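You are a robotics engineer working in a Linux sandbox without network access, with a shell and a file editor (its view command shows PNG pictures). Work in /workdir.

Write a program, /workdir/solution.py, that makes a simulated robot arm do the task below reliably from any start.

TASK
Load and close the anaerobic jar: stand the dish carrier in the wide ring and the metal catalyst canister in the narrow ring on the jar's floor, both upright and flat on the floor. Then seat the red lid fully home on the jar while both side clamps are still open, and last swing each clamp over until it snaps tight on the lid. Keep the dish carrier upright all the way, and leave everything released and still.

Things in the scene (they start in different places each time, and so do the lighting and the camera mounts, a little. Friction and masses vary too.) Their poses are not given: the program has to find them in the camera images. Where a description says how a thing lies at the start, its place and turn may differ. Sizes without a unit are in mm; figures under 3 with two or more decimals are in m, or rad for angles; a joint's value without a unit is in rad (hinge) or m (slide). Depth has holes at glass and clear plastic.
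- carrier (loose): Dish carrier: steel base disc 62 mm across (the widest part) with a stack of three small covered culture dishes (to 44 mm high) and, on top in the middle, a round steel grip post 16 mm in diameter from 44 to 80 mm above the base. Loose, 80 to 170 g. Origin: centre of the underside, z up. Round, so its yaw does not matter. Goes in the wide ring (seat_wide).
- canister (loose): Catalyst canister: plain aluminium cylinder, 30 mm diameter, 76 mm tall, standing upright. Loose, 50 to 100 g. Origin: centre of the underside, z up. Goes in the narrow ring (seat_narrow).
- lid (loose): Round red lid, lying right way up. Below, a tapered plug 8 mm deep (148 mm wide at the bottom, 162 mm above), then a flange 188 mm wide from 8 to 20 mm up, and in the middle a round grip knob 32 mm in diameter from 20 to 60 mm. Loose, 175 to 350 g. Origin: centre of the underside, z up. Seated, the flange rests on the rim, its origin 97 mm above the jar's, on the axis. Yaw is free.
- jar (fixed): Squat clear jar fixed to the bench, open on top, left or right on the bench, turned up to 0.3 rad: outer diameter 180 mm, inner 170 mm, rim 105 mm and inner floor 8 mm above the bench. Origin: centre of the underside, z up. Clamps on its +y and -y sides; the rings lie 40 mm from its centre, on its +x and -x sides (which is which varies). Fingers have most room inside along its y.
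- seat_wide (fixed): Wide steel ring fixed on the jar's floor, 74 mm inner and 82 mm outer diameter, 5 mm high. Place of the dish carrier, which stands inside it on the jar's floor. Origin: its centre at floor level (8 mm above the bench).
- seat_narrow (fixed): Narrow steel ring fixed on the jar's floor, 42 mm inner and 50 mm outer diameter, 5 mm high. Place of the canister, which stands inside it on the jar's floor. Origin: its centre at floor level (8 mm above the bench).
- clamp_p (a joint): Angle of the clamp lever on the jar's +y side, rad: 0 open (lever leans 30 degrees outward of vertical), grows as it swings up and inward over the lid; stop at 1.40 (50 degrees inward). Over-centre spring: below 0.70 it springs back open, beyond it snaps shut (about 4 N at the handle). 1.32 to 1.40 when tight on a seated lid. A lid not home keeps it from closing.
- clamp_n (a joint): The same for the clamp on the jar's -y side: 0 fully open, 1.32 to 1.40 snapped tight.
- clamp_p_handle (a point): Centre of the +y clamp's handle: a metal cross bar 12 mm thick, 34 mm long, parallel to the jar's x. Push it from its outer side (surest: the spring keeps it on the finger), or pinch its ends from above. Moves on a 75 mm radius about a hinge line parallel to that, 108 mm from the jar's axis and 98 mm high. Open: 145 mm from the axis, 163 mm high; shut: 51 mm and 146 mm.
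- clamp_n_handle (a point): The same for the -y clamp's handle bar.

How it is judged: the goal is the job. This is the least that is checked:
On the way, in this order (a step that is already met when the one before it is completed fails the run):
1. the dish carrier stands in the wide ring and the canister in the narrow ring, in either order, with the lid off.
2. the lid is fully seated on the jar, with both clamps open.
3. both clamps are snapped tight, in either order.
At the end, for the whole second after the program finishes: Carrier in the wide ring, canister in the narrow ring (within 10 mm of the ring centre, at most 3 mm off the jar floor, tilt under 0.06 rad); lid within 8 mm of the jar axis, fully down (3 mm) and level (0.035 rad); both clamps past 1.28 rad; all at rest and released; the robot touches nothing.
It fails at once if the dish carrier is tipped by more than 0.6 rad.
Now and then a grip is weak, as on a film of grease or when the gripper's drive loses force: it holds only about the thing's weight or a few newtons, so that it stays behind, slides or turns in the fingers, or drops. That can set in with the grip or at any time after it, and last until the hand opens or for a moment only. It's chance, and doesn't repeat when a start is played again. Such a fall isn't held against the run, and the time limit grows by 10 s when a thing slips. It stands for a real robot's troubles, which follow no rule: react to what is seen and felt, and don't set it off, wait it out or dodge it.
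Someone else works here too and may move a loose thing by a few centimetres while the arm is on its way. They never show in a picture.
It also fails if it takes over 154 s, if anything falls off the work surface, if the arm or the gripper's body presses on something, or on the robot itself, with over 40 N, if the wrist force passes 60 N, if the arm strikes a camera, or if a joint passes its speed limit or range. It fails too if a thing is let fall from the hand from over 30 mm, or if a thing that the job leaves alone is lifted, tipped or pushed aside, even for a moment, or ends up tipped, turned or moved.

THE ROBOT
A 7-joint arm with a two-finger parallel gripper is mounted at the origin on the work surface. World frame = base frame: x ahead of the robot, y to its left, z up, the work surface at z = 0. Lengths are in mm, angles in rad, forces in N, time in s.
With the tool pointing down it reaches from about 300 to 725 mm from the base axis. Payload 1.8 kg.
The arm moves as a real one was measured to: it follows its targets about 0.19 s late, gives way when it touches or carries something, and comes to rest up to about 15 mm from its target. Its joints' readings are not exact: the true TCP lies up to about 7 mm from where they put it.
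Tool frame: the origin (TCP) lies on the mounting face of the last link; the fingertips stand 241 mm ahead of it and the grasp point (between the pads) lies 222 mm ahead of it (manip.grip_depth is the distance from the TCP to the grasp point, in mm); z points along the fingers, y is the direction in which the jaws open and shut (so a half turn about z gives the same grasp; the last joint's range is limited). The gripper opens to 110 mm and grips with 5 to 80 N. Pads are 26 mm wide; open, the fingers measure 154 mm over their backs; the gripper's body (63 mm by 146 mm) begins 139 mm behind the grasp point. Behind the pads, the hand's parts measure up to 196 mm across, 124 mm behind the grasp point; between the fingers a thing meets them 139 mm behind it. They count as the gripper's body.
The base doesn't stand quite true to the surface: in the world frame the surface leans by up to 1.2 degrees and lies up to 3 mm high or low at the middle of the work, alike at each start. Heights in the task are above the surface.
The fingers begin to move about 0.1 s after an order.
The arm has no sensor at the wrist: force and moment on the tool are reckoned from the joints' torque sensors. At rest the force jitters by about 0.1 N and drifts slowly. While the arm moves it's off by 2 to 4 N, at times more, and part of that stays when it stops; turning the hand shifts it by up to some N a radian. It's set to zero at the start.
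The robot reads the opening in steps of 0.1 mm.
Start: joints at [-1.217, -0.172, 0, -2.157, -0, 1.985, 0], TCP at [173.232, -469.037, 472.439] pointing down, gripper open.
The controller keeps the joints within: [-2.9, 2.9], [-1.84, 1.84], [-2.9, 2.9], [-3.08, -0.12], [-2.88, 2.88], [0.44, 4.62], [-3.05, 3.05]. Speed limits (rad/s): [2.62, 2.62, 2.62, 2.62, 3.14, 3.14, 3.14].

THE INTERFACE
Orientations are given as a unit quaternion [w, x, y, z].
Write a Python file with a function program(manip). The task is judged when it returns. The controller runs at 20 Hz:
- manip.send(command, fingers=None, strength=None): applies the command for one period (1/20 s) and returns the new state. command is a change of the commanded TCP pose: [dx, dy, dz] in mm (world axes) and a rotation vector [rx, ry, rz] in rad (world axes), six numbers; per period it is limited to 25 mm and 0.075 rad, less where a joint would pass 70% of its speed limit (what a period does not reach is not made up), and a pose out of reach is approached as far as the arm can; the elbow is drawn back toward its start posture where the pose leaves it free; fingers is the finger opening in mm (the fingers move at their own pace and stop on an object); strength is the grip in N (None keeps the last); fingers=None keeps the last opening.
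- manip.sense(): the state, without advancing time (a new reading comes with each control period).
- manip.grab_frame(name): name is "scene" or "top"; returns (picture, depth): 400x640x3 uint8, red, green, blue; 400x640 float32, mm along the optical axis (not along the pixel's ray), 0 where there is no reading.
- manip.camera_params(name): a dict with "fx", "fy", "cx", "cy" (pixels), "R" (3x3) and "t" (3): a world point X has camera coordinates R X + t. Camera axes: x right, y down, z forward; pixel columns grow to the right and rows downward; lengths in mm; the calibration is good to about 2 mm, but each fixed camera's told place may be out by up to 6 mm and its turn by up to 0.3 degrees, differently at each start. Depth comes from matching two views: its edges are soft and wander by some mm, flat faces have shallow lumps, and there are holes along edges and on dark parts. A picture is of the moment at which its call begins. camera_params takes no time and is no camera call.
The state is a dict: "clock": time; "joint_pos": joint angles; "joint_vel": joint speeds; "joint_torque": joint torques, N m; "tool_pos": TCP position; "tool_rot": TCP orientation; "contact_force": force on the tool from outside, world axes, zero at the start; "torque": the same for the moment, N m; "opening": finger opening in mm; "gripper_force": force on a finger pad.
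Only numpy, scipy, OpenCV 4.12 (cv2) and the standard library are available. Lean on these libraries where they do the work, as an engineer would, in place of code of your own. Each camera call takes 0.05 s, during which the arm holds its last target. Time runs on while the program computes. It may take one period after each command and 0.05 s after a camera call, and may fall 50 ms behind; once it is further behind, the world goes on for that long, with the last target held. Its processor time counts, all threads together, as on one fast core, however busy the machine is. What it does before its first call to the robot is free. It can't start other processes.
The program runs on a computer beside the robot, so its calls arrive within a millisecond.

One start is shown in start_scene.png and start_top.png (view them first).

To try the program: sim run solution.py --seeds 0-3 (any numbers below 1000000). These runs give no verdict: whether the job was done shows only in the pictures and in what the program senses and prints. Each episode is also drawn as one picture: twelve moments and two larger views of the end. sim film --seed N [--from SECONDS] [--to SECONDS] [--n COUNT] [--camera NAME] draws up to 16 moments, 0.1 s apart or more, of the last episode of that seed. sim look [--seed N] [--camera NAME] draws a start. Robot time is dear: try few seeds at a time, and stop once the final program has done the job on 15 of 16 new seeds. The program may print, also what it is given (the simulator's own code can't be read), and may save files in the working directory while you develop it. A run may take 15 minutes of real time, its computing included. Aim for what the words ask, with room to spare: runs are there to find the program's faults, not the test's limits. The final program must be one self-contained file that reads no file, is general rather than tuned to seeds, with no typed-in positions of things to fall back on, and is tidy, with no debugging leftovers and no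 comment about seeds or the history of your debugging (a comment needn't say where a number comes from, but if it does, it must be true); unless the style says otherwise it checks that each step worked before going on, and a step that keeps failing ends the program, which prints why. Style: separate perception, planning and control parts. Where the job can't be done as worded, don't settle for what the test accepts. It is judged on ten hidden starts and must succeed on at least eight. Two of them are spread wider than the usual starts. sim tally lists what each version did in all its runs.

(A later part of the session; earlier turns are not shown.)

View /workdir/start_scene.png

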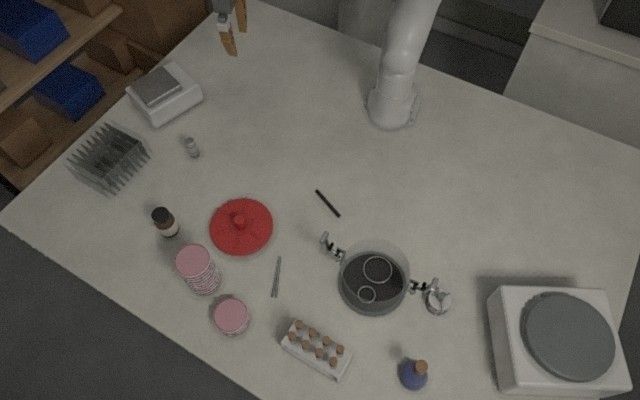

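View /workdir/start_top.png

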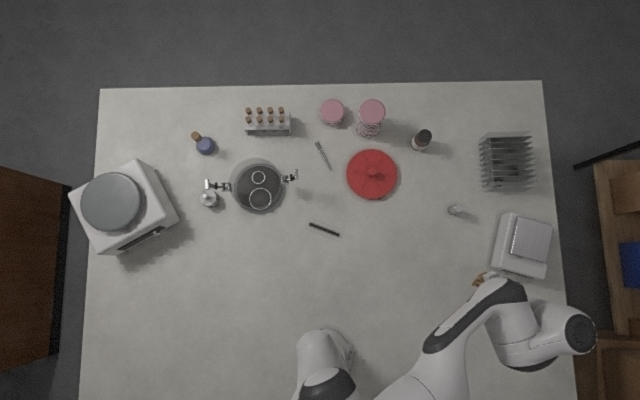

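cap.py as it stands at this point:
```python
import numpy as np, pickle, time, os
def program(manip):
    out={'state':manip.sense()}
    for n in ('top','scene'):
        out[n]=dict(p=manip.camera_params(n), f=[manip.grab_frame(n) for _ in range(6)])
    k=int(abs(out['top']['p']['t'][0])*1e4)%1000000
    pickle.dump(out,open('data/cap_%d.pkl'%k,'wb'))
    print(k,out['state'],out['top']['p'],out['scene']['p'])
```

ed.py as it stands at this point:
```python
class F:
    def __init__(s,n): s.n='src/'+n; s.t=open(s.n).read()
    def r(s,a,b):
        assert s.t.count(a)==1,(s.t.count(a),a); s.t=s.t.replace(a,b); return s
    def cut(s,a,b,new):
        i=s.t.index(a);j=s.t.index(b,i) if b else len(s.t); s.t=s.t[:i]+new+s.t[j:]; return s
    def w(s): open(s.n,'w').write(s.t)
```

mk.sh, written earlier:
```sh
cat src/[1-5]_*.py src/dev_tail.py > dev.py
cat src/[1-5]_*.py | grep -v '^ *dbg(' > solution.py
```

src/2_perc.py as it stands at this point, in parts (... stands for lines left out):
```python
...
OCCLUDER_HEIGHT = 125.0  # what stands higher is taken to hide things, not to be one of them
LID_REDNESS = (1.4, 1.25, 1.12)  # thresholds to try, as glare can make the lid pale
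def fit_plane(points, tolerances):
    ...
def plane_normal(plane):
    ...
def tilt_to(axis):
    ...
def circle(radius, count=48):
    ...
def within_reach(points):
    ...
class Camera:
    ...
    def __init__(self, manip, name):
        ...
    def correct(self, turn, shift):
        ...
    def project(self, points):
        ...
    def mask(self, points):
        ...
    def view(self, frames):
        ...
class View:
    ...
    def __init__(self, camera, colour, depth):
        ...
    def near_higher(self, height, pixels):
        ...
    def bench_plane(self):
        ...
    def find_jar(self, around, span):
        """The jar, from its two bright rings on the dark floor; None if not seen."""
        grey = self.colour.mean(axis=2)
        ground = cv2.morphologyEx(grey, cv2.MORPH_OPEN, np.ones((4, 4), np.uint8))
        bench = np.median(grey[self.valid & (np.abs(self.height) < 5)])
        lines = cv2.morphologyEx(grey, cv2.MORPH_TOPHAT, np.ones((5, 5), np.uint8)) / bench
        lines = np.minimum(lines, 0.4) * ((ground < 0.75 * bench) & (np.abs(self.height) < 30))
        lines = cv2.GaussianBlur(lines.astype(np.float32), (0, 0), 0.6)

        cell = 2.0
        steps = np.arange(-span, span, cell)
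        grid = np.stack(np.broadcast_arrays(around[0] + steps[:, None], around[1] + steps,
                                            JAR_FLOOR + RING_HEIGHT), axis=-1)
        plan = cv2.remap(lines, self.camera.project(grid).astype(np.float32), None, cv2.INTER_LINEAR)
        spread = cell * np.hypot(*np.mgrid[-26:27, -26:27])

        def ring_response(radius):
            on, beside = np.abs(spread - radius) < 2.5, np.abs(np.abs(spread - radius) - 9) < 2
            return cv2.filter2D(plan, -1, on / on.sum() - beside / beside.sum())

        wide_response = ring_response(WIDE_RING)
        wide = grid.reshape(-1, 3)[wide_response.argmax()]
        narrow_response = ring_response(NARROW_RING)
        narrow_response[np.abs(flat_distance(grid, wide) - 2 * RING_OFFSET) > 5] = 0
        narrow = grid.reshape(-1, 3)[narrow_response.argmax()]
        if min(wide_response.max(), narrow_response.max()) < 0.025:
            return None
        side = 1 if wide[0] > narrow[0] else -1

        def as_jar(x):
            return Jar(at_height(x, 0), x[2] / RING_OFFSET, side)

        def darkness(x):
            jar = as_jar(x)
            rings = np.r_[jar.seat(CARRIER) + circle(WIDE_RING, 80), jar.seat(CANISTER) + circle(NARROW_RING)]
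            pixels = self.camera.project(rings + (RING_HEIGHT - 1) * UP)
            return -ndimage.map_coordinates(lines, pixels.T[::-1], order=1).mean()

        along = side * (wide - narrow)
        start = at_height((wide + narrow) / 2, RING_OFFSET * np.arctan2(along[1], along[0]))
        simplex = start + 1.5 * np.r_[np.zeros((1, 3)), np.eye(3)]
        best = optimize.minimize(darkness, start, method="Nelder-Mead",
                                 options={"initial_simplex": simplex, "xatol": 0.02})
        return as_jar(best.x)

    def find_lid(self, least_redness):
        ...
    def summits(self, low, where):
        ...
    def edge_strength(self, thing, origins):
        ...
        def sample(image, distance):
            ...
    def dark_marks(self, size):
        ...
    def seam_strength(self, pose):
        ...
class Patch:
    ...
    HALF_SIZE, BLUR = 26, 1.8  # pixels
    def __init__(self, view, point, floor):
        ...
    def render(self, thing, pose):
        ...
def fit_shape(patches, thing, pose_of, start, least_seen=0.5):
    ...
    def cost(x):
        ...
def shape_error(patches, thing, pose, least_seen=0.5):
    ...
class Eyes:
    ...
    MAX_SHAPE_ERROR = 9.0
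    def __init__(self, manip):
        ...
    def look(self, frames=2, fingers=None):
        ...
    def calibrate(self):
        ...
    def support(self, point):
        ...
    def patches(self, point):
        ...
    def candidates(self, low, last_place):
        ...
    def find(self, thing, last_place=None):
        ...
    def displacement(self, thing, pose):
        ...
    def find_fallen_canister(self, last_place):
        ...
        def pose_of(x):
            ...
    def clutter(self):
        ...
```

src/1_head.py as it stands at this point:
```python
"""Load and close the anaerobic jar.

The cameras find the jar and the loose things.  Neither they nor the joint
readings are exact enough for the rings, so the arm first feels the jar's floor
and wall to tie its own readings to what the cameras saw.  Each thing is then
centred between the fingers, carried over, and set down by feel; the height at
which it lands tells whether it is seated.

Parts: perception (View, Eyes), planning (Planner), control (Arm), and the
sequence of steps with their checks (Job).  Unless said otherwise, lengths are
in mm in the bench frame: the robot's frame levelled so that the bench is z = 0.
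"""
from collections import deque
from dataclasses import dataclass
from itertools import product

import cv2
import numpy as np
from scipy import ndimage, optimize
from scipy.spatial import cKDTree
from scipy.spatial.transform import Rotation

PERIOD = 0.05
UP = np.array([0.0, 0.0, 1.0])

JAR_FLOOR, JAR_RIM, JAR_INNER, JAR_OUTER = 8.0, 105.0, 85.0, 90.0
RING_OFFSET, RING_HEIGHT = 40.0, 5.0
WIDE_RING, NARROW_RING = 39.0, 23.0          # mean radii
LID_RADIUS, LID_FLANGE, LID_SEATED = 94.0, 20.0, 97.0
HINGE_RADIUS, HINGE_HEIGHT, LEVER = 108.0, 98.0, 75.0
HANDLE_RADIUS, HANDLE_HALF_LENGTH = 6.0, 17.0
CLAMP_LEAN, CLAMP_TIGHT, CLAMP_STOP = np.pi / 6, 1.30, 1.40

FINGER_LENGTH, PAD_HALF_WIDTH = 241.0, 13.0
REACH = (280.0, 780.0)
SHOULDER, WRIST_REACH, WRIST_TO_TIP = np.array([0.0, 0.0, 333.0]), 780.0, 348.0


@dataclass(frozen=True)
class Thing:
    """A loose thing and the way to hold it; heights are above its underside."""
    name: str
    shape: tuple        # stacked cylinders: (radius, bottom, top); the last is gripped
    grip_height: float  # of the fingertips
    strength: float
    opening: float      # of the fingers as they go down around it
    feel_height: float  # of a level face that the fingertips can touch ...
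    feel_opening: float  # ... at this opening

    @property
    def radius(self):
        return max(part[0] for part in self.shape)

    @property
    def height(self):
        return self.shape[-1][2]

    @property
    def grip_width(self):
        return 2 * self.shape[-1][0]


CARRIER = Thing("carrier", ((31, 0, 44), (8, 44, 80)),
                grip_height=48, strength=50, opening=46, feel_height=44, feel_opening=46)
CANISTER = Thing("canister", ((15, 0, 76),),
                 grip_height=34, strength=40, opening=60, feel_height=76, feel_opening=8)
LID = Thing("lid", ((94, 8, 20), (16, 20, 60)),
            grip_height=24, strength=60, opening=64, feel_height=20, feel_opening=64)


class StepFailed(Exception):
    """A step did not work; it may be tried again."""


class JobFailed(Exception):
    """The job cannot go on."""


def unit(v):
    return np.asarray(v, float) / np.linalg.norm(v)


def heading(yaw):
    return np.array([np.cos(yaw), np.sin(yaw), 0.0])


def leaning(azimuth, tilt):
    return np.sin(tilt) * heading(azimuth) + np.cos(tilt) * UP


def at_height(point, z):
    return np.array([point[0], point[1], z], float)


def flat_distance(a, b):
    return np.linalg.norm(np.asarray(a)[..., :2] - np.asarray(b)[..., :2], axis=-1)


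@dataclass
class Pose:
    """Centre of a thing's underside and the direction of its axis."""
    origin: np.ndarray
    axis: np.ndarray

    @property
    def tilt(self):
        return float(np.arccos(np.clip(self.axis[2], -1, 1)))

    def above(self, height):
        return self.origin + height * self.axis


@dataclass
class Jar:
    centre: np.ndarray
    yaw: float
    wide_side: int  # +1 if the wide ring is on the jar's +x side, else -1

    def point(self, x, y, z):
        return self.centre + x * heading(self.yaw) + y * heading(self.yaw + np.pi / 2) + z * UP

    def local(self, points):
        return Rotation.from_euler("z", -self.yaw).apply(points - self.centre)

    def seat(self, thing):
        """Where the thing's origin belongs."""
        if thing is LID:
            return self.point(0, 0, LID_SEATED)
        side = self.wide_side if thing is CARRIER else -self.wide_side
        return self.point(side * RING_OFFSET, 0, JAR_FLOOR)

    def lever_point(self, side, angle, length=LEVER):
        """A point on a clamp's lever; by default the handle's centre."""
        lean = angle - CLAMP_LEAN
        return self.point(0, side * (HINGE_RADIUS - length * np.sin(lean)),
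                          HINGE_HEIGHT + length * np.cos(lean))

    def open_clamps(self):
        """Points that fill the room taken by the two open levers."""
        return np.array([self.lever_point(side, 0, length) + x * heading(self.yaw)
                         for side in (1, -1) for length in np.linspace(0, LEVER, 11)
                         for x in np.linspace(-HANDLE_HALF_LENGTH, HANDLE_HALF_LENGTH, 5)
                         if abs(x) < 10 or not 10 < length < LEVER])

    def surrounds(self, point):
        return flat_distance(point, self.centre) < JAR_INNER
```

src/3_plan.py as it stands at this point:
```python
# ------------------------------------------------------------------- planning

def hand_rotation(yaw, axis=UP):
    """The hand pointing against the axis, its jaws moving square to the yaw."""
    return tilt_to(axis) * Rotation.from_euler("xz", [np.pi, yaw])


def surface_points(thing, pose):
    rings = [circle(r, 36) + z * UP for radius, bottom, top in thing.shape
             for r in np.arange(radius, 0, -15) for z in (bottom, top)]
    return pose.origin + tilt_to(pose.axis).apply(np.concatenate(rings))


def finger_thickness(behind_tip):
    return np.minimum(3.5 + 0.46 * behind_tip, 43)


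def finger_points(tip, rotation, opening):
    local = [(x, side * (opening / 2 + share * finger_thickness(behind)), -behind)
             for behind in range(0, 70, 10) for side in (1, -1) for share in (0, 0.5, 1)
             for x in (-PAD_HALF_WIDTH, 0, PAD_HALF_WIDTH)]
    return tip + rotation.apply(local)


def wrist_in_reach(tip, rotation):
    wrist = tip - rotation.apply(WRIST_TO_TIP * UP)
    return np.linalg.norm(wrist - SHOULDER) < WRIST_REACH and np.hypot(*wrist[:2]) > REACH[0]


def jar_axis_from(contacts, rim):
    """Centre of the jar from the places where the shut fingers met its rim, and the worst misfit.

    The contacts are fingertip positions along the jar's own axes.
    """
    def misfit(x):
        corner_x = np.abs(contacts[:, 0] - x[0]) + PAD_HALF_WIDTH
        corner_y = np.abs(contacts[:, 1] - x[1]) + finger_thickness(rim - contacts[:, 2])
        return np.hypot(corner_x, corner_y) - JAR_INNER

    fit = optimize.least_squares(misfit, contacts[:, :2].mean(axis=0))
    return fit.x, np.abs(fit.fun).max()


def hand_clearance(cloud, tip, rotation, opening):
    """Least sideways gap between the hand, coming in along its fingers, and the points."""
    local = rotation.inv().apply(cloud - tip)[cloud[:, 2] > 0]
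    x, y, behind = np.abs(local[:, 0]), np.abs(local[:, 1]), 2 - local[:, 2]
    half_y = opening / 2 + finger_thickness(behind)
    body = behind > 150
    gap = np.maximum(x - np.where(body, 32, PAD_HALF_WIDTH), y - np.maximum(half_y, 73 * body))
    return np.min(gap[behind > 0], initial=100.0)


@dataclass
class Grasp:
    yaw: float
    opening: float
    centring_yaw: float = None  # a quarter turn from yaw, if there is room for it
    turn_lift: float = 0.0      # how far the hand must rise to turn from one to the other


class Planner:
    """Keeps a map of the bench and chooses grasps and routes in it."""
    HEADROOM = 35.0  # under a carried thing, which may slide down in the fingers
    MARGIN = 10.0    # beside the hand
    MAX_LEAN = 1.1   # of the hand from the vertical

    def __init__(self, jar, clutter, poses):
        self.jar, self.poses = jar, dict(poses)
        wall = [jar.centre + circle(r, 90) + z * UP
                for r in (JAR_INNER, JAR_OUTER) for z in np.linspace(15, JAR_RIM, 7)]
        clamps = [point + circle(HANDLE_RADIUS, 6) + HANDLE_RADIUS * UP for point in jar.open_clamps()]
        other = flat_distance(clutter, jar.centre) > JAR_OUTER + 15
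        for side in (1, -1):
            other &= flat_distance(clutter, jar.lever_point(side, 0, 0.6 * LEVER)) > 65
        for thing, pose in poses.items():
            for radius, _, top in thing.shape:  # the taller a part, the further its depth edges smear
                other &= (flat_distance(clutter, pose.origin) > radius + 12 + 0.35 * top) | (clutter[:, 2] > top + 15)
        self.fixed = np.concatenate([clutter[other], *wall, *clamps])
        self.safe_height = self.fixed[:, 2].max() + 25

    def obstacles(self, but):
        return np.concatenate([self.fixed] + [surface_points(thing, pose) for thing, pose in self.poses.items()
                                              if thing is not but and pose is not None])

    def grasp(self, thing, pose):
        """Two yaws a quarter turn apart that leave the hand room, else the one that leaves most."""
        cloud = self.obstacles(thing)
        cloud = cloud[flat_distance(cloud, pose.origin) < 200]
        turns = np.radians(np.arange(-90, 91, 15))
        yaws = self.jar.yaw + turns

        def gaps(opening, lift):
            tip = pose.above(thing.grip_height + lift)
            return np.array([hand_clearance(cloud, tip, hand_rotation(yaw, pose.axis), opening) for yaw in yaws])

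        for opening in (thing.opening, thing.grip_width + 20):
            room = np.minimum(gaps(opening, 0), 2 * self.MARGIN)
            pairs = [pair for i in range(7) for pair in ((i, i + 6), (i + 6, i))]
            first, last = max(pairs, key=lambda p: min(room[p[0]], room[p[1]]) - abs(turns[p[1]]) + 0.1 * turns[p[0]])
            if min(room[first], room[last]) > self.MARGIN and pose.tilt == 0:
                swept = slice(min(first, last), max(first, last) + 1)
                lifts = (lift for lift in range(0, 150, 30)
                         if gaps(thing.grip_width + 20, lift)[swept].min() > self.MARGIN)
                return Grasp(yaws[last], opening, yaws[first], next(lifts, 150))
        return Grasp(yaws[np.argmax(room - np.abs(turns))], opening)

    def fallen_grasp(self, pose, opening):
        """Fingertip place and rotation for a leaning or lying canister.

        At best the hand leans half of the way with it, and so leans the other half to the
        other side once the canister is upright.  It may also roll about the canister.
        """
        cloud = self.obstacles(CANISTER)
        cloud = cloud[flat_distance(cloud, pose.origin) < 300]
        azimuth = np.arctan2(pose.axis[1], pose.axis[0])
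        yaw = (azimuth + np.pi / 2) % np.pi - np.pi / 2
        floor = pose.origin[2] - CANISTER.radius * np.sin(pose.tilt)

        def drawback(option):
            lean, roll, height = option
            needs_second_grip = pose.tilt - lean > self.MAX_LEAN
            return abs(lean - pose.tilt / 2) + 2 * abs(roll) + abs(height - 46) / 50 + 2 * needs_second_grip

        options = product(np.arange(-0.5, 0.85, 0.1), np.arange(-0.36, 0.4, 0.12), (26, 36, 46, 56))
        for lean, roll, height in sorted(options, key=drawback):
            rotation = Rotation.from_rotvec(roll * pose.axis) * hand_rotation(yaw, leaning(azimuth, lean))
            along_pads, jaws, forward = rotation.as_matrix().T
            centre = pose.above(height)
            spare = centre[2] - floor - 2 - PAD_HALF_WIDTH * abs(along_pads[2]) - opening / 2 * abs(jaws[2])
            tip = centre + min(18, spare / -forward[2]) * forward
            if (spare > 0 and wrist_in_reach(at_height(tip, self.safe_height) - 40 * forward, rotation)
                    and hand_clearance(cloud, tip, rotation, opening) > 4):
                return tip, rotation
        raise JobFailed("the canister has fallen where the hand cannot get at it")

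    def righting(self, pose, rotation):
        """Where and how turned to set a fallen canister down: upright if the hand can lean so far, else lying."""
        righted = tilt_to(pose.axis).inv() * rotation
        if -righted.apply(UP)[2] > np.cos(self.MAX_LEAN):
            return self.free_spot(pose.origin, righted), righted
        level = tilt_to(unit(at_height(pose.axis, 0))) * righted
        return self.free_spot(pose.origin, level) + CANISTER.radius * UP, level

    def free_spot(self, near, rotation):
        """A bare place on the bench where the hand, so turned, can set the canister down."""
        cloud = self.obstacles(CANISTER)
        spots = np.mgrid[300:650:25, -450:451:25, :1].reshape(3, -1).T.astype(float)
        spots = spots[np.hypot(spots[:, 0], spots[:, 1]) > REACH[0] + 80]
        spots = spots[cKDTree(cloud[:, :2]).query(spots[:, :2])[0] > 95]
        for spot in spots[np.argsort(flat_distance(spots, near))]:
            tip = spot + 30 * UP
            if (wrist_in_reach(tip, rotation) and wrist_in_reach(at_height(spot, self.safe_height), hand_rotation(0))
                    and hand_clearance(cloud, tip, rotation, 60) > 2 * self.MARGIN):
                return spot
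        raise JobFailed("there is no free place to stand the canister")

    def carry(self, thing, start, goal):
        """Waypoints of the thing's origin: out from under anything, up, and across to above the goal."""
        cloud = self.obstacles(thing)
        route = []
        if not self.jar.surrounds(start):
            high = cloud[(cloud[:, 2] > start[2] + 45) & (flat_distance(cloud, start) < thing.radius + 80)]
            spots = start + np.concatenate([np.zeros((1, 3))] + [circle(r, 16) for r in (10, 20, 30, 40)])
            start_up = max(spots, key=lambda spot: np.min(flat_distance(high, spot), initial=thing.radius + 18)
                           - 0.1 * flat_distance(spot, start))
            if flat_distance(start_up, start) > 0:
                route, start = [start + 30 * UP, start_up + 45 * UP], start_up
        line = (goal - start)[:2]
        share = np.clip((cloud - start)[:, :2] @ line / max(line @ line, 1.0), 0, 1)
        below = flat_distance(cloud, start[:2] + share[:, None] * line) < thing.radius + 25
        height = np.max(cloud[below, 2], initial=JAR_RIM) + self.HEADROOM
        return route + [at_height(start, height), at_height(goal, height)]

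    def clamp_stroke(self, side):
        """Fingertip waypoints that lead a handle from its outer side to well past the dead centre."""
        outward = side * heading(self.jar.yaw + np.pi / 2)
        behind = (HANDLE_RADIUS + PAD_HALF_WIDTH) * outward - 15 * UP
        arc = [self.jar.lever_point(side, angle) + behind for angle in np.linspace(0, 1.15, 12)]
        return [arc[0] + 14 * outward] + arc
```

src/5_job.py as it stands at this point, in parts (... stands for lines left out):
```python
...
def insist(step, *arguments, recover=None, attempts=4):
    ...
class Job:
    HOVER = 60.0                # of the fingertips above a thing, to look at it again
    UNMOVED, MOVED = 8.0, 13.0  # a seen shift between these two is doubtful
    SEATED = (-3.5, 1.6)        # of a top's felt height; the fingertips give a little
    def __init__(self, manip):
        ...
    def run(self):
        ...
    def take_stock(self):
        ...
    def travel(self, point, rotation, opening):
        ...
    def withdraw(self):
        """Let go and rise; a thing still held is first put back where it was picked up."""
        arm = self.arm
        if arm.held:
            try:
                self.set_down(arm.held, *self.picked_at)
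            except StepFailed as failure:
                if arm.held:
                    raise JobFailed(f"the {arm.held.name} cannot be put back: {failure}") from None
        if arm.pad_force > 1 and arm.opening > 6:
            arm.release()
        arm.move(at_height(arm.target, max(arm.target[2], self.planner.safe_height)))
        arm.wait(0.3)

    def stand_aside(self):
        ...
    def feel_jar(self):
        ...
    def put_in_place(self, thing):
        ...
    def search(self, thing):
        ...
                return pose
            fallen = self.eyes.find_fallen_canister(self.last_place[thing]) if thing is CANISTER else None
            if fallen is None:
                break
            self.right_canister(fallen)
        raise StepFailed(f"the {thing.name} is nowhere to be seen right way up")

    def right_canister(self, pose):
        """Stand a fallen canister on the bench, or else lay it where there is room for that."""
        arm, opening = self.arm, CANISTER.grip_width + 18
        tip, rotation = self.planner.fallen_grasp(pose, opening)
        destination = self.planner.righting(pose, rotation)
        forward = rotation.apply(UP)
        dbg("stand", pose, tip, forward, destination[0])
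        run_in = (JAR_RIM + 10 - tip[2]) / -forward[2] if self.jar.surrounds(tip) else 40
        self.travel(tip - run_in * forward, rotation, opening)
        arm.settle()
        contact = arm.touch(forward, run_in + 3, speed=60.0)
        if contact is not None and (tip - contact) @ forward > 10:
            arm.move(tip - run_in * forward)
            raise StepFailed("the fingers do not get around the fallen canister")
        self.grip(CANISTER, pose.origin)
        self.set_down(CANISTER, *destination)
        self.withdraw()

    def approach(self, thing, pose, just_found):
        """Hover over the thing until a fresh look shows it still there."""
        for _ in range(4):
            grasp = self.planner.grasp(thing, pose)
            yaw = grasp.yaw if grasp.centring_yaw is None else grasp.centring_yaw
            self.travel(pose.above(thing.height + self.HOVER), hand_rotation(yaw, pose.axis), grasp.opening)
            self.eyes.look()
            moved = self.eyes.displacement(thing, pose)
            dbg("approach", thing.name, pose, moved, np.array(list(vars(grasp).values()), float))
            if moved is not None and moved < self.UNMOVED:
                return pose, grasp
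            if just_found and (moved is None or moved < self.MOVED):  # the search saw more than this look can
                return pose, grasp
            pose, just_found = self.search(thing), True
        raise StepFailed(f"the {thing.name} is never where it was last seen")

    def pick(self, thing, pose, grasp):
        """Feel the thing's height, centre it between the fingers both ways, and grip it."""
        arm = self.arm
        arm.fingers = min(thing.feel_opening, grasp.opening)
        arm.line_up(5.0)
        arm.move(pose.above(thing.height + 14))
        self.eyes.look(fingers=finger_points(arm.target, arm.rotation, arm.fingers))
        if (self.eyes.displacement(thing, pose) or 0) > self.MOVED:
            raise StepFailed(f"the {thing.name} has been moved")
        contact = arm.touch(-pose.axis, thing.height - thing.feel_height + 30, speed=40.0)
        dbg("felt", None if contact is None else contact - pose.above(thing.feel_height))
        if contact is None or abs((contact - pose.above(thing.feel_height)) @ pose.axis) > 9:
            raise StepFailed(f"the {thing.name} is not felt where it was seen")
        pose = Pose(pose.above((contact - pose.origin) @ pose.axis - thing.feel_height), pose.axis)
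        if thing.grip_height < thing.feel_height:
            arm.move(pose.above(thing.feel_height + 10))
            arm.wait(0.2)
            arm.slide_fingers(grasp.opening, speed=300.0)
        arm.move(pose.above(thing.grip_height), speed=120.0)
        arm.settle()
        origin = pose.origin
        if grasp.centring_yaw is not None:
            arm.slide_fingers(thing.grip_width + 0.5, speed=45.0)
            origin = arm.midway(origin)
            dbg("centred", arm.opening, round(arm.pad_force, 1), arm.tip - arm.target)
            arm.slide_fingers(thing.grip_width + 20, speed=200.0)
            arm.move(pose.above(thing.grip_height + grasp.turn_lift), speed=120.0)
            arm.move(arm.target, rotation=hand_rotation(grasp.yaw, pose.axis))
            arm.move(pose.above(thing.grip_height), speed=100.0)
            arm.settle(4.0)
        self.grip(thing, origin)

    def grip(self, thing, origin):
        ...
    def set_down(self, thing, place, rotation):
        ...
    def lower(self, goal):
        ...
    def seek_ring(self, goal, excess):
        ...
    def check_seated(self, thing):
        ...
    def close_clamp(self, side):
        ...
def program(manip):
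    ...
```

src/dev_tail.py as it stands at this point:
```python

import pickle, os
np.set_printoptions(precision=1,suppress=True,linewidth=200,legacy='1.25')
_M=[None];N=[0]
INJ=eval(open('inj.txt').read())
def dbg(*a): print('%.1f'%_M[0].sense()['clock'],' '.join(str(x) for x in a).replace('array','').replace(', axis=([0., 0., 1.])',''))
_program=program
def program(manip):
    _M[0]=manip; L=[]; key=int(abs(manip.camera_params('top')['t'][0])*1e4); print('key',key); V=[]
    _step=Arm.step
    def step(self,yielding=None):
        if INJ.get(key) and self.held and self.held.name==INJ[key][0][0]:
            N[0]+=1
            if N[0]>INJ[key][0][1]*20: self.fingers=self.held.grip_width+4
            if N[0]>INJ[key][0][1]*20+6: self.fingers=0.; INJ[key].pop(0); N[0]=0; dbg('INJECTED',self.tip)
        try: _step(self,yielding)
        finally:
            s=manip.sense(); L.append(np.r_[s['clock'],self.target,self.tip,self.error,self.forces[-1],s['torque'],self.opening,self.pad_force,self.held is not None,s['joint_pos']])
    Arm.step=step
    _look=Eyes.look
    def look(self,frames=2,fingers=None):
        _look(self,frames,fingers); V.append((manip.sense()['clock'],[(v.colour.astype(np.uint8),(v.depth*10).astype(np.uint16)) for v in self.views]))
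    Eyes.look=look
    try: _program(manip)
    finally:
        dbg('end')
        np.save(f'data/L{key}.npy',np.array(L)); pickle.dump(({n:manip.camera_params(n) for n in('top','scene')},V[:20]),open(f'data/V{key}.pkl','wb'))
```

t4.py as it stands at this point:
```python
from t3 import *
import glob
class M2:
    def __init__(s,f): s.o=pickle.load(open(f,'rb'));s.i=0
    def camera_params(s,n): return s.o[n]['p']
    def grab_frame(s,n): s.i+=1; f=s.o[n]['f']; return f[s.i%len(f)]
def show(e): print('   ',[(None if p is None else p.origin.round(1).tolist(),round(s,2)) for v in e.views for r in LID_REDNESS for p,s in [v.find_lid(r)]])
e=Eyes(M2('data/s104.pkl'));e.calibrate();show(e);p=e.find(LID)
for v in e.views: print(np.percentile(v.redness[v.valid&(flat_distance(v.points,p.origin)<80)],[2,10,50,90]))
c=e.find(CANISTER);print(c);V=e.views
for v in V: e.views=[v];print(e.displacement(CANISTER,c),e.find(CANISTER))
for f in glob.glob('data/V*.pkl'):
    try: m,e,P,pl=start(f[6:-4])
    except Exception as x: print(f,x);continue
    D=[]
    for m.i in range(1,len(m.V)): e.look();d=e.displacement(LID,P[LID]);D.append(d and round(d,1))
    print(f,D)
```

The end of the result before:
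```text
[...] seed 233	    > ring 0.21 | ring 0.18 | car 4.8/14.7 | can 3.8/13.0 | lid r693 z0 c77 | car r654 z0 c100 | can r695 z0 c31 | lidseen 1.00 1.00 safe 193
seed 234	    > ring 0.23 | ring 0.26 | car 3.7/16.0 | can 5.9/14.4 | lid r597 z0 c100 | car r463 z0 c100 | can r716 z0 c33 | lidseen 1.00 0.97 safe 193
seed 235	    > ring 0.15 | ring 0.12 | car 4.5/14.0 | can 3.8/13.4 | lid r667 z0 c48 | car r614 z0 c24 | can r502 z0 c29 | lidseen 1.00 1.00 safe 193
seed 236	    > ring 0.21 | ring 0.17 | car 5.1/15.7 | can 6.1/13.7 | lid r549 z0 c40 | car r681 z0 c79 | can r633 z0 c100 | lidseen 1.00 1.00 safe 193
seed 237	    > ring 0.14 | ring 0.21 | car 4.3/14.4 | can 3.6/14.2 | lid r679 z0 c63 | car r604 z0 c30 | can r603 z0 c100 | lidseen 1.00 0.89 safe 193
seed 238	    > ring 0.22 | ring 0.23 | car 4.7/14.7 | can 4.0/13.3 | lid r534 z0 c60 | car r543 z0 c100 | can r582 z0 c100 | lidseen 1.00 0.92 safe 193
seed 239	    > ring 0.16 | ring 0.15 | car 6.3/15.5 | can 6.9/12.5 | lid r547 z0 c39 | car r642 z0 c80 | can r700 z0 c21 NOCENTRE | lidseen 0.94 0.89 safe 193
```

```bash
cd /workdir; for s in 219 202; do sim run cap.py --seeds $s | head -1; mv data/cap_*.pkl data/s$s.pkl; done; python3 - <<'E'
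import pickle,numpy as np,cv2
R=[]
for s in(219,202):
    o=pickle.load(open(f'data/s{s}.pkl','rb'))
    R.append(np.hstack([cv2.resize(np.mean([f[0] for f in o[n]['f']],0).astype(np.uint8)[w][...,::-1],(960,600),interpolation=2) for n,w in(('top',np.s_[70:270,160:480]),('scene',np.s_[125:375,120:520]))]))
cv2.imwrite('pics/a.png',np.vstack(R))
E
```

View /workdir/pics/a.png

```text
seed 219: ran (1.9 s)
seed 202: ran (1.9 s)
```

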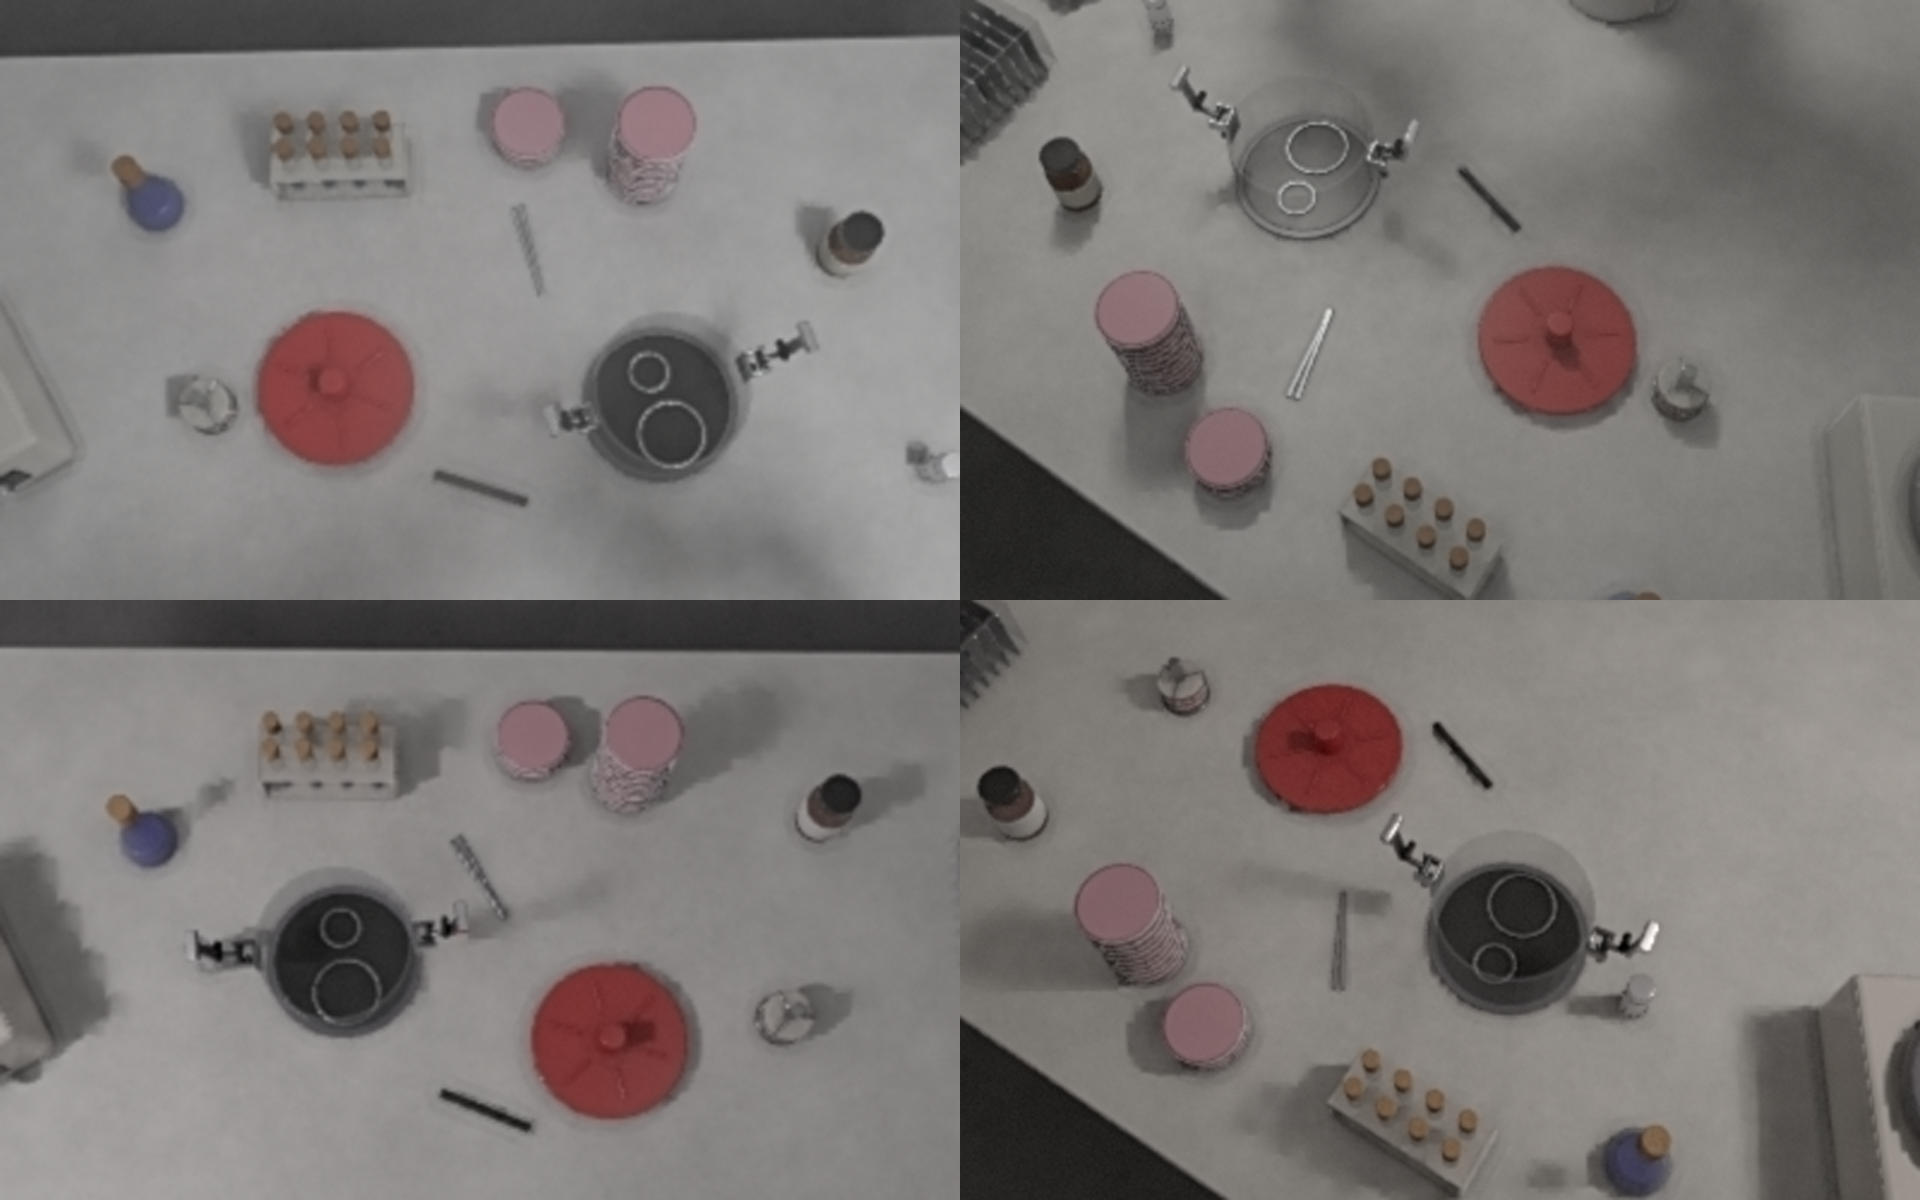

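```bash
cd /workdir; python3 - <<'E'
from ed import F
f=F('2_perc.py')
f.r("two bright rings on the dark floor","two thin bright rings")
f.r("        ground = cv2.morphologyEx(grey, cv2.MORPH_OPEN, np.ones((4, 4), np.uint8))\n","")
f.r("((ground < 0.75 * bench) & (np.abs(self.height) < 30))","(np.abs(self.height) < 30)")
f.w()
f=F('3_plan.py')
f.r("    opening: float\n","    opening: float\n    room: float                 # beside the hand\n")
f.r("Grasp(yaws[last], opening, yaws[first]","Grasp(yaws[last], opening, room[last], yaws[first]")
f.r("        return Grasp(yaws[np.argmax(room - np.abs(turns))], opening)\n",'''        best = np.argmax(room - np.abs(turns))
        return Grasp(yaws[best], opening, room[best])

    def can_run_in(self, tip, rotation):
        """Whether the arm reaches a leaning pose, and the place from which the hand runs in to it."""
        stand_off = at_height(tip - rotation.apply(self.RUN_IN * UP), self.safe_height)
        return wrist_in_reach(tip, rotation) and wrist_in_reach(stand_off, rotation)

    def pull(self, thing, pose, opening):
        """For a thing that cannot be gripped from above: a leaning grasp, and an open place to pull it to."""
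        cloud = self.obstacles(thing)
        cloud = cloud[flat_distance(cloud, pose.origin) < 250]
        low = cloud[(cloud[:, 2] > 0) & (cloud[:, 2] < thing.height + 20)]
        marks = cloud[cloud[:, 2] == 0]
        plans = []
        for azimuth, lean in product(np.radians(np.arange(-180, 180, 15)), (0.25, 0.4, 0.55, 0.7)):
            rotation = leaning_hand(azimuth, lean)
            depth = (PAD_HALF_LENGTH - PAD_HALF_WIDTH * np.sin(lean)) / np.cos(lean)
            tip = pose.above(thing.grip_height + PAD_HALF_LENGTH) + rotation.apply(depth * UP)
            shift = self.PULL * heading(azimuth)
            spot = pose.origin + shift
            gaps = [hand_clearance(cloud, place, rotation, opening) for place in (tip, tip + shift)]
            gaps += [np.min(flat_distance(low, pose.origin + share * shift), initial=100) - thing.radius
                     for share in (0.3, 0.65, 1.0)]
            if (min(gaps) > self.MARGIN and self.can_run_in(tip + shift, rotation)
                    and self.can_run_in(at_height(spot, tip[2]), hand_rotation(0))):
                openness = np.min(flat_distance(cloud[cloud[:, 2] > 40], spot), initial=90)
                marked = np.sum(flat_distance(marks, spot) < thing.radius + 8)
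                plans.append((min(*gaps, 25) + 0.3 * openness - 15 * lean - 0.5 * marked, tip, rotation, spot))
        return max(plans, key=lambda plan: plan[0])[1:] if plans else None
''')
f.r("        yaw = (azimuth + np.pi / 2) % np.pi - np.pi / 2\n","").r("hand_rotation(yaw, leaning(azimuth, lean))","leaning_hand(azimuth, lean)")
f.r("""            if (spare > 0 and wrist_in_reach(at_height(tip, self.safe_height) - 40 * forward, rotation)
                    and hand_clearance(cloud, tip, rotation, opening) > 4):""","""            if spare > 0 and self.can_run_in(tip, rotation) and hand_clearance(cloud, tip, rotation, opening) > 4:""")
f.r("min(18, spare","min(PAD_HALF_LENGTH, spare")
f.r("(wrist_in_reach(tip, rotation) and wrist_in_reach(at_height(spot, self.safe_height), hand_rotation(0))","(self.can_run_in(tip, rotation) and self.can_run_in(tip, hand_rotation(0))")
f.r("def surface_points",'''def leaning_hand(azimuth, lean):
    """The hand leaning toward the azimuth, its jaws staying level."""
    return hand_rotation((azimuth + np.pi / 2) % np.pi - np.pi / 2, leaning(azimuth, lean))


def surface_points''')
f.r("of the hand from the vertical\n","of the hand from the vertical\n    RUN_IN = 130.0   # how far a leaning hand comes and goes along its fingers\n    PULL = 80.0      # how far a hemmed-in thing is pulled\n")
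f.w()
F('1_head.py').r("FINGER_LENGTH, PAD_HALF_WIDTH = 241.0, 13.0","FINGER_LENGTH, PAD_HALF_WIDTH, PAD_HALF_LENGTH = 241.0, 13.0, 19.0").w()
f=F('5_job.py')
f.r("        arm.move(at_height(arm.target, max(arm.target[2], self.planner.safe_height)))\n","""        forward, rise = arm.target_rotation.apply(UP), max(self.planner.safe_height - arm.target[2], 0)
        backed_off = arm.target - min(self.planner.RUN_IN, rise) * forward
        route = [backed_off] if -forward[2] < np.cos(0.05) else []
        arm.move(*route, at_height(backed_off, arm.target[2] + rise))
""")
f.cut("    def right_canister","    def approach",'''    def grip_aslant(self, thing, pose, tip, rotation, opening):
        """Run in along the leaning fingers and grip."""
        arm, forward = self.arm, rotation.apply(UP)
        dbg("aslant", pose, tip, forward)
        self.travel(tip - self.planner.RUN_IN * forward, rotation, opening)
        arm.settle(5.0)
        arm.move(tip - 60 * forward, speed=150.0)
        arm.settle()
        self.check_unmoved(thing, pose)
        contact = arm.touch(forward, 62, speed=50.0)
        if contact is not None and (tip - contact) @ forward > 10:
            raise StepFailed(f"the fingers do not get around the {thing.name}")
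        self.grip(thing, pose.origin)

    def right_canister(self, pose):
        """Stand a fallen canister on the bench, or else lay it where there is room for that."""
        opening = CANISTER.grip_width + 18
        tip, rotation = self.planner.fallen_grasp(pose, opening)
        destination = self.planner.righting(pose, rotation)
        self.grip_aslant(CANISTER, pose, tip, rotation, opening)
        self.set_down(CANISTER, *destination)
        self.withdraw()

    def pull_clear(self, thing, pose):
        """Bring a hemmed-in thing into the open, upright and low; False if there is no way to."""
        arm, opening = self.arm, thing.grip_width + 26
        plan = self.planner.pull(thing, pose, opening) if pose.origin[2] == 0 else None
        if plan is None:
            return False
        tip, rotation, spot = plan
        self.grip_aslant(thing, pose, tip, rotation, opening)
        lifted = arm.target + 10 * UP
        arm.move(lifted, lifted + spot - pose.origin, speed=120.0)
        self.set_down(thing, spot, rotation)
        self.withdraw()
        return True

    def check_unmoved(self, thing, pose):
        """A last look, with the fingers close to the thing."""
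        self.eyes.look(fingers=finger_points(self.arm.target, self.arm.rotation, self.arm.fingers))
        if (self.eyes.displacement(thing, pose) or 0) > self.MOVED:
            raise StepFailed(f"the {thing.name} has been moved")

''')
f.r("""        self.eyes.look(fingers=finger_points(arm.target, arm.rotation, arm.fingers))
        if (self.eyes.displacement(thing, pose) or 0) > self.MOVED:
            raise StepFailed(f"the {thing.name} has been moved")
""","        self.check_unmoved(thing, pose)\n")
f.r("            yaw = grasp.yaw if","""            if grasp.room < self.planner.MARGIN and self.pull_clear(thing, pose):
                pose, just_found = self.search(thing), True
                continue
            yaw = grasp.yaw if""")
f.w()
f=F('dev_tail.py')
f.r("    Eyes.look=look\n","""    Eyes.look=look
    _grip=Job.grip
    def grip(self,thing,origin):
        _grip(self,thing,origin)
        if thing is CARRIER and 'bias' in INJ: self.in_hand=self.in_hand+[INJ['bias'],0,0]
    Job.grip=grip
""").w()
E
sh mk.sh; cat > t5.py <<'E'
exec(open('t4.py').read().split("e=Eyes")[0])
for f in sorted(glob.glob('data/s*.pkl'))+glob.glob('data/V*.pkl'):
    try: m=M2(f) if '/s' in f else M(f[6:-4])
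    except Exception: continue
    e=Eyes(m);e.calibrate();print(f,e.jar)
    if '202.' in f:
        P={t:e.find(t) for t in(LID,CARRIER,CANISTER)};pl=Planner(e.jar,e.clutter(),P);t=time.time();r=pl.pull(CANISTER,P[CANISTER],56);print(e.jar.local(P[CANISTER].origin),r[0],r[1].apply(UP),e.jar.local(r[2]),time.time()-t)
E
python3 t5.py; echo "{'bias':9}" > inj.txt; sim run dev.py --seeds 202,219 | cut -c1-170
```

```text
data/s0.pkl Jar(centre=array([510.95, 171.79,   0.  ]), yaw=-0.29496361792628356, wide_side=1)
data/s1.pkl Jar(centre=array([590.39, -62.7 ,   0.  ]), yaw=0.268914215336453, wide_side=-1)
data/s104.pkl Jar(centre=array([576.9 , 122.93,   0.  ]), yaw=-0.22513321169641604, wide_side=1)
data/s2.pkl Jar(centre=array([556.61, 192.17,   0.  ]), yaw=-0.24341521119878978, wide_side=-1)
data/s202.pkl Jar(centre=array([566.1 , 177.08,   0.  ]), yaw=0.11265652595631431, wide_side=-1)
[ 18.99 161.07   0.  ] [569.8  334.17  39.06] [ 0.19 -0.34 -0.92] [-12.97 234.41   0.  ] 0.043617963790893555
data/s219.pkl Jar(centre=array([ 499.2 , -175.86,    0.  ]), yaw=0.292118602564041, wide_side=-1)
data/s3.pkl Jar(centre=array([529.3 , -92.81,   0.  ]), yaw=0.05348769551286005, wide_side=1)
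data/V257516.pkl Jar(centre=array([ 555.83, -100.63,    0.  ]), yaw=0.16396029882825885, wide_side=-1)
data/V310613.pkl Jar(centre=array([471.08, 244.7 ,   0.  ]), yaw=-0.2824250510556635, wide_side=-1)
data/V26505.pkl Jar(centre=array([556.63, 192.17,   0.  ]), yaw=-0.24308965059305054, wide_side=-1)
data/V149728.pkl Jar(centre=array([ 459.15, -107.87,    0.  ]), yaw=-0.1281657166187382, wide_side=1)
data/V194748.pkl Jar(centre=array([558.71,  71.56,   0.  ]), yaw=-0.24999386690687986, wide_side=-1)
data/V101037.pkl Jar(centre=array([588.19, 125.85,   0.  ]), yaw=-0.21291356144510679, wide_side=-1)
data/V157811.pkl Jar(centre=array([ 521.66, -110.51,    0.  ]), yaw=-0.16594443061112157, wide_side=1)
data/V306632.pkl Jar(centre=array([590.4 , -62.68,   0.  ]), yaw=0.26907172293232434, wide_side=-1)
data/V38464.pkl Jar(centre=array([639.98, 128.57,   0.  ]), yaw=-0.06920003505815009, wide_side=-1)
data/V154176.pkl Jar(centre=array([455.3 , 276.01,   0.  ]), yaw=0.17142804738967876, wide_side=1)
data/V85736.pkl Jar(centre=array([510.94, 171.8 ,   0.  ]), yaw=-0.2949772849212958, wide_side=1)
data/V202804.pkl Jar(centre=array([529.26, -92.83,   0.  ]), yaw=0.053269255193271664, wide_side=1)
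seed 202: ran (118.76 s, 0.56 s of it while the program computed)
  peaks (forces smoothed over 0.04 s; joint_speed as a share of its limit): {'wrist_N': 10.81, 'joint_speed': 0.66}
  printed:
    key 17580
    0.6 find carrier [(([ 495.4, -354.4,    0. ]), 4.6), (([568.2, 336.5,   0. ]), 14.9)]
    0.7 find canister [(([568.2, 338.9,   0. ]), 4.4), (([ 497.6, -351. ,    0. ]), 13.9)]
    0.8 stock Jar(centre=([566.1, 177.1,   0. ]), yaw=0.11263722247027419, wide_side=-1) 193.9519052838329
    15.5 offset [6.  0.5] 4.7 0.4 [  7.6 -32.2]
    15.6 aslant Pose(origin=([566.8, 339.6,   0. ])) [569.7 334.5  39.1] [ 0.2 -0.3 -0.9]
    20.5 displ [ 0.6 -0.2  0. ] 3.5
    23.0 gripped 27.378 40 [ 3.3 -6.  37.5]
    26.4 landed [1.7 0.8 0.2] 27.378 40
    29.4 find canister [(([528.6, 409.8,   0. ]), 4.0)]
    33.1 displ [ 2.3 -0.5  0. ] 5.1
    33.1 approach canister Pose(origin=([527.2, 409.8,   0. ])) 2.3517687634215094 [-0.4 60.  20.   1.2  0. ]
    34.1 displ [0.1 0.4 0. ] 3.2
    34.9 felt [-3.8  1.6  0.5]
    37.7 centred 30.654 0.1 [ 1.6  0.5 -2. ]
    40.9 gripped 27.378 40 [-3.5  1.5 33.3]
    48.6 landed [ 1.1 -0.1  0. ] 27.378 40
    51.8 top [-5.5 -1.2  0.3]
    The canister is seated: its top is felt +0.3 mm from its due height.
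    55.9 displ [-0.6 -5.8  0. ] 3.8
    55.9 approach carrier Pose(origin=([ 496.8, -352.3,    0. ])) 5.841350018288152 [ 0.1 46.  20.   1.7  0. ]
    56.9 displ [-2.2 -4.2  0. ] 3.1
    58.6 felt [ 0.3 -0.6 -1.5]
    60.7 centred 16.614 0.1 [ 0.3 -0.7  0.9]
    63.9 gripped 12.636 50 [ 1.4 -0.  48.6]
    71.7 landed [ 1.  -0.7  3.7] 12.636 50
    75.6 landed [ 2.7  1.2 -0.2] 12.636 50
    78.7 top [0.9 1.7 0.1]
    The carrier is seated: its top is felt +0.1 mm from its due height.
    82.5 approach lid Pose(origin=([ 468.6, -143.3,    0. ])) 1.2069238217945415 [ 0.1 64.  20.   1.7  0. ]
    85.3 felt [ 0.9 -0.1 -1. ]
    87.4 centred 32.643 0.3 [ 0.1 -0.4  1. ]
    90.6 gripped 28.899 60 [ 0.   0.1 24.1]
    98.6 landed [2.8 0.4 0.3] 28.899 60
    101.7 top [1.5 0.4 0.1]
    The lid is seated: its top is felt +0.1 mm from its due height.
    109.0 clamp [-0.9 -0.4 -3.6]
    Clamp +1 is tight: its handle's top is felt at 153.9 mm.
    116.0 clamp [-0.6  0.3 -3.8]
    Clamp -1 is tight: its handle's top is felt at 153.7 mm.
    The jar is loaded, closed and clamped.
    117.5 end
seed 219: ran (104.17 s, 0.47 s of it while the program computed)
  peaks (forces smoothed over 0.04 s; joint_speed as a share of its limit): {'wrist_N': 8.63, 'joint_speed': 0.57}; upsets: ['carrier was moved 19 mm at 39.8 s']
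  printed:
    key 369754
    0.6 find carrier [(([511.2, 364.4,   0. ]), 4.7), (([ 405.1, -499.9,    0. ]), 12.8)]
    0.7 find canister [(([ 408.5, -494.4,    0. ]), 3.7), (([511.2, 364.1,   0. ]), 15.2)]
    0.8 stock Jar(centre=([ 499.2, -175.9,    0. ]), yaw=0.2918890004197058, wide_side=-1) 193.9519052838329
    14.3 offset [ 4.5 -6.9] 2.3 2.0 [  8.  -34.8]
    18.4 displ [1.5 0.2 0. ] 3.8
    18.4 approach canister Pose(origin=([ 409.9, -494.4,    0. ])) 1.54509385956528 [ 0.3 60.  20.   1.9  0. ]
    19.4 displ [0.7 1.4 0. ] 3.7
    20.1 felt [ 2.2 -0.5 -0.3]
    23.2 centred 30.654 0.1 [ 1.5 -1.5 -1. ]
    26.4 gripped 27.378 40 [-0.5 -0.3 33.5]
    33.8 landed [ 1.4 -1.5  0.1] 27.378 40
    37.2 top [-1.7 -1.2  0.2]
    The canister is seated: its top is felt +0.2 mm from its due height.
    41.3 displ [ 0.8 17.1  0. ] 3.7
    41.3 approach carrier Pose(origin=([510.5, 365.8,   0. ])) 17.146271240772858 [ 0.3 46.  20.   1.9  0. ]
    41.7 find carrier [(([511.3, 382.4,   0. ]), 2.9), (([ 543.2, -162.9,    8. ]), 13.6)]
    43.6 displ [-1.2  0.1  0. ] 3.9
    43.6 approach carrier Pose(origin=([512. , 383.8,   0. ])) 1.1612398837735 [ 0.3 46.  20.   1.9  0. ]
    44.6 displ [0.5 0.1 0. ] 4.3
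    46.3 felt [ 2.   1.9 -0.1]
    48.2 centred 16.614 0.1 [0.4 0.2 1.3]
    51.4 gripped 12.636 50 [-1.1 -0.7 48.8]
    59.0 landed [0.3 0.2 5. ] 12.636 50
    61.5 landed [ 2.7 -0.   0.1] 12.636 50
    64.6 top [-2.2 -1.  -0.3]
    The carrier is seated: its top is felt -0.3 mm from its due height.
    68.5 approach lid Pose(origin=([526. , 212.8,   0. ])) 1.9214791416930708 [ 0.3 64.  20.   1.9  0. ]
    71.3 felt [ 1.2  0.3 -0.1]
    73.4 centred 32.643 0.2 [1.8 0.6 0.9]
    76.6 gripped 28.899 60 [-2.4 -0.7 25.1]
    83.9 landed [ 2.1 -1.3  1.4] 28.899 60
    87.1 top [ 0.5 -1.3 -0.1]
    The lid is seated: its top is felt -0.1 mm from its due height.
    94.7 clamp [ 3.4  0.1 -4.3]
    Clamp +1 is tight: its handle's top is felt at 153.2 mm.
    101.4 clamp [-1.5  2.3 -3.4]
    Clamp -1 is tight: its handle's top is felt at 154.1 mm.
    The jar is loaded, closed and clamped.
    102.9 end
seed 202 drawn, picture: /workdir/pics/film_84_202.png
seed 219 drawn, picture: /workdir/pics/film_84_219.png
2 run
```

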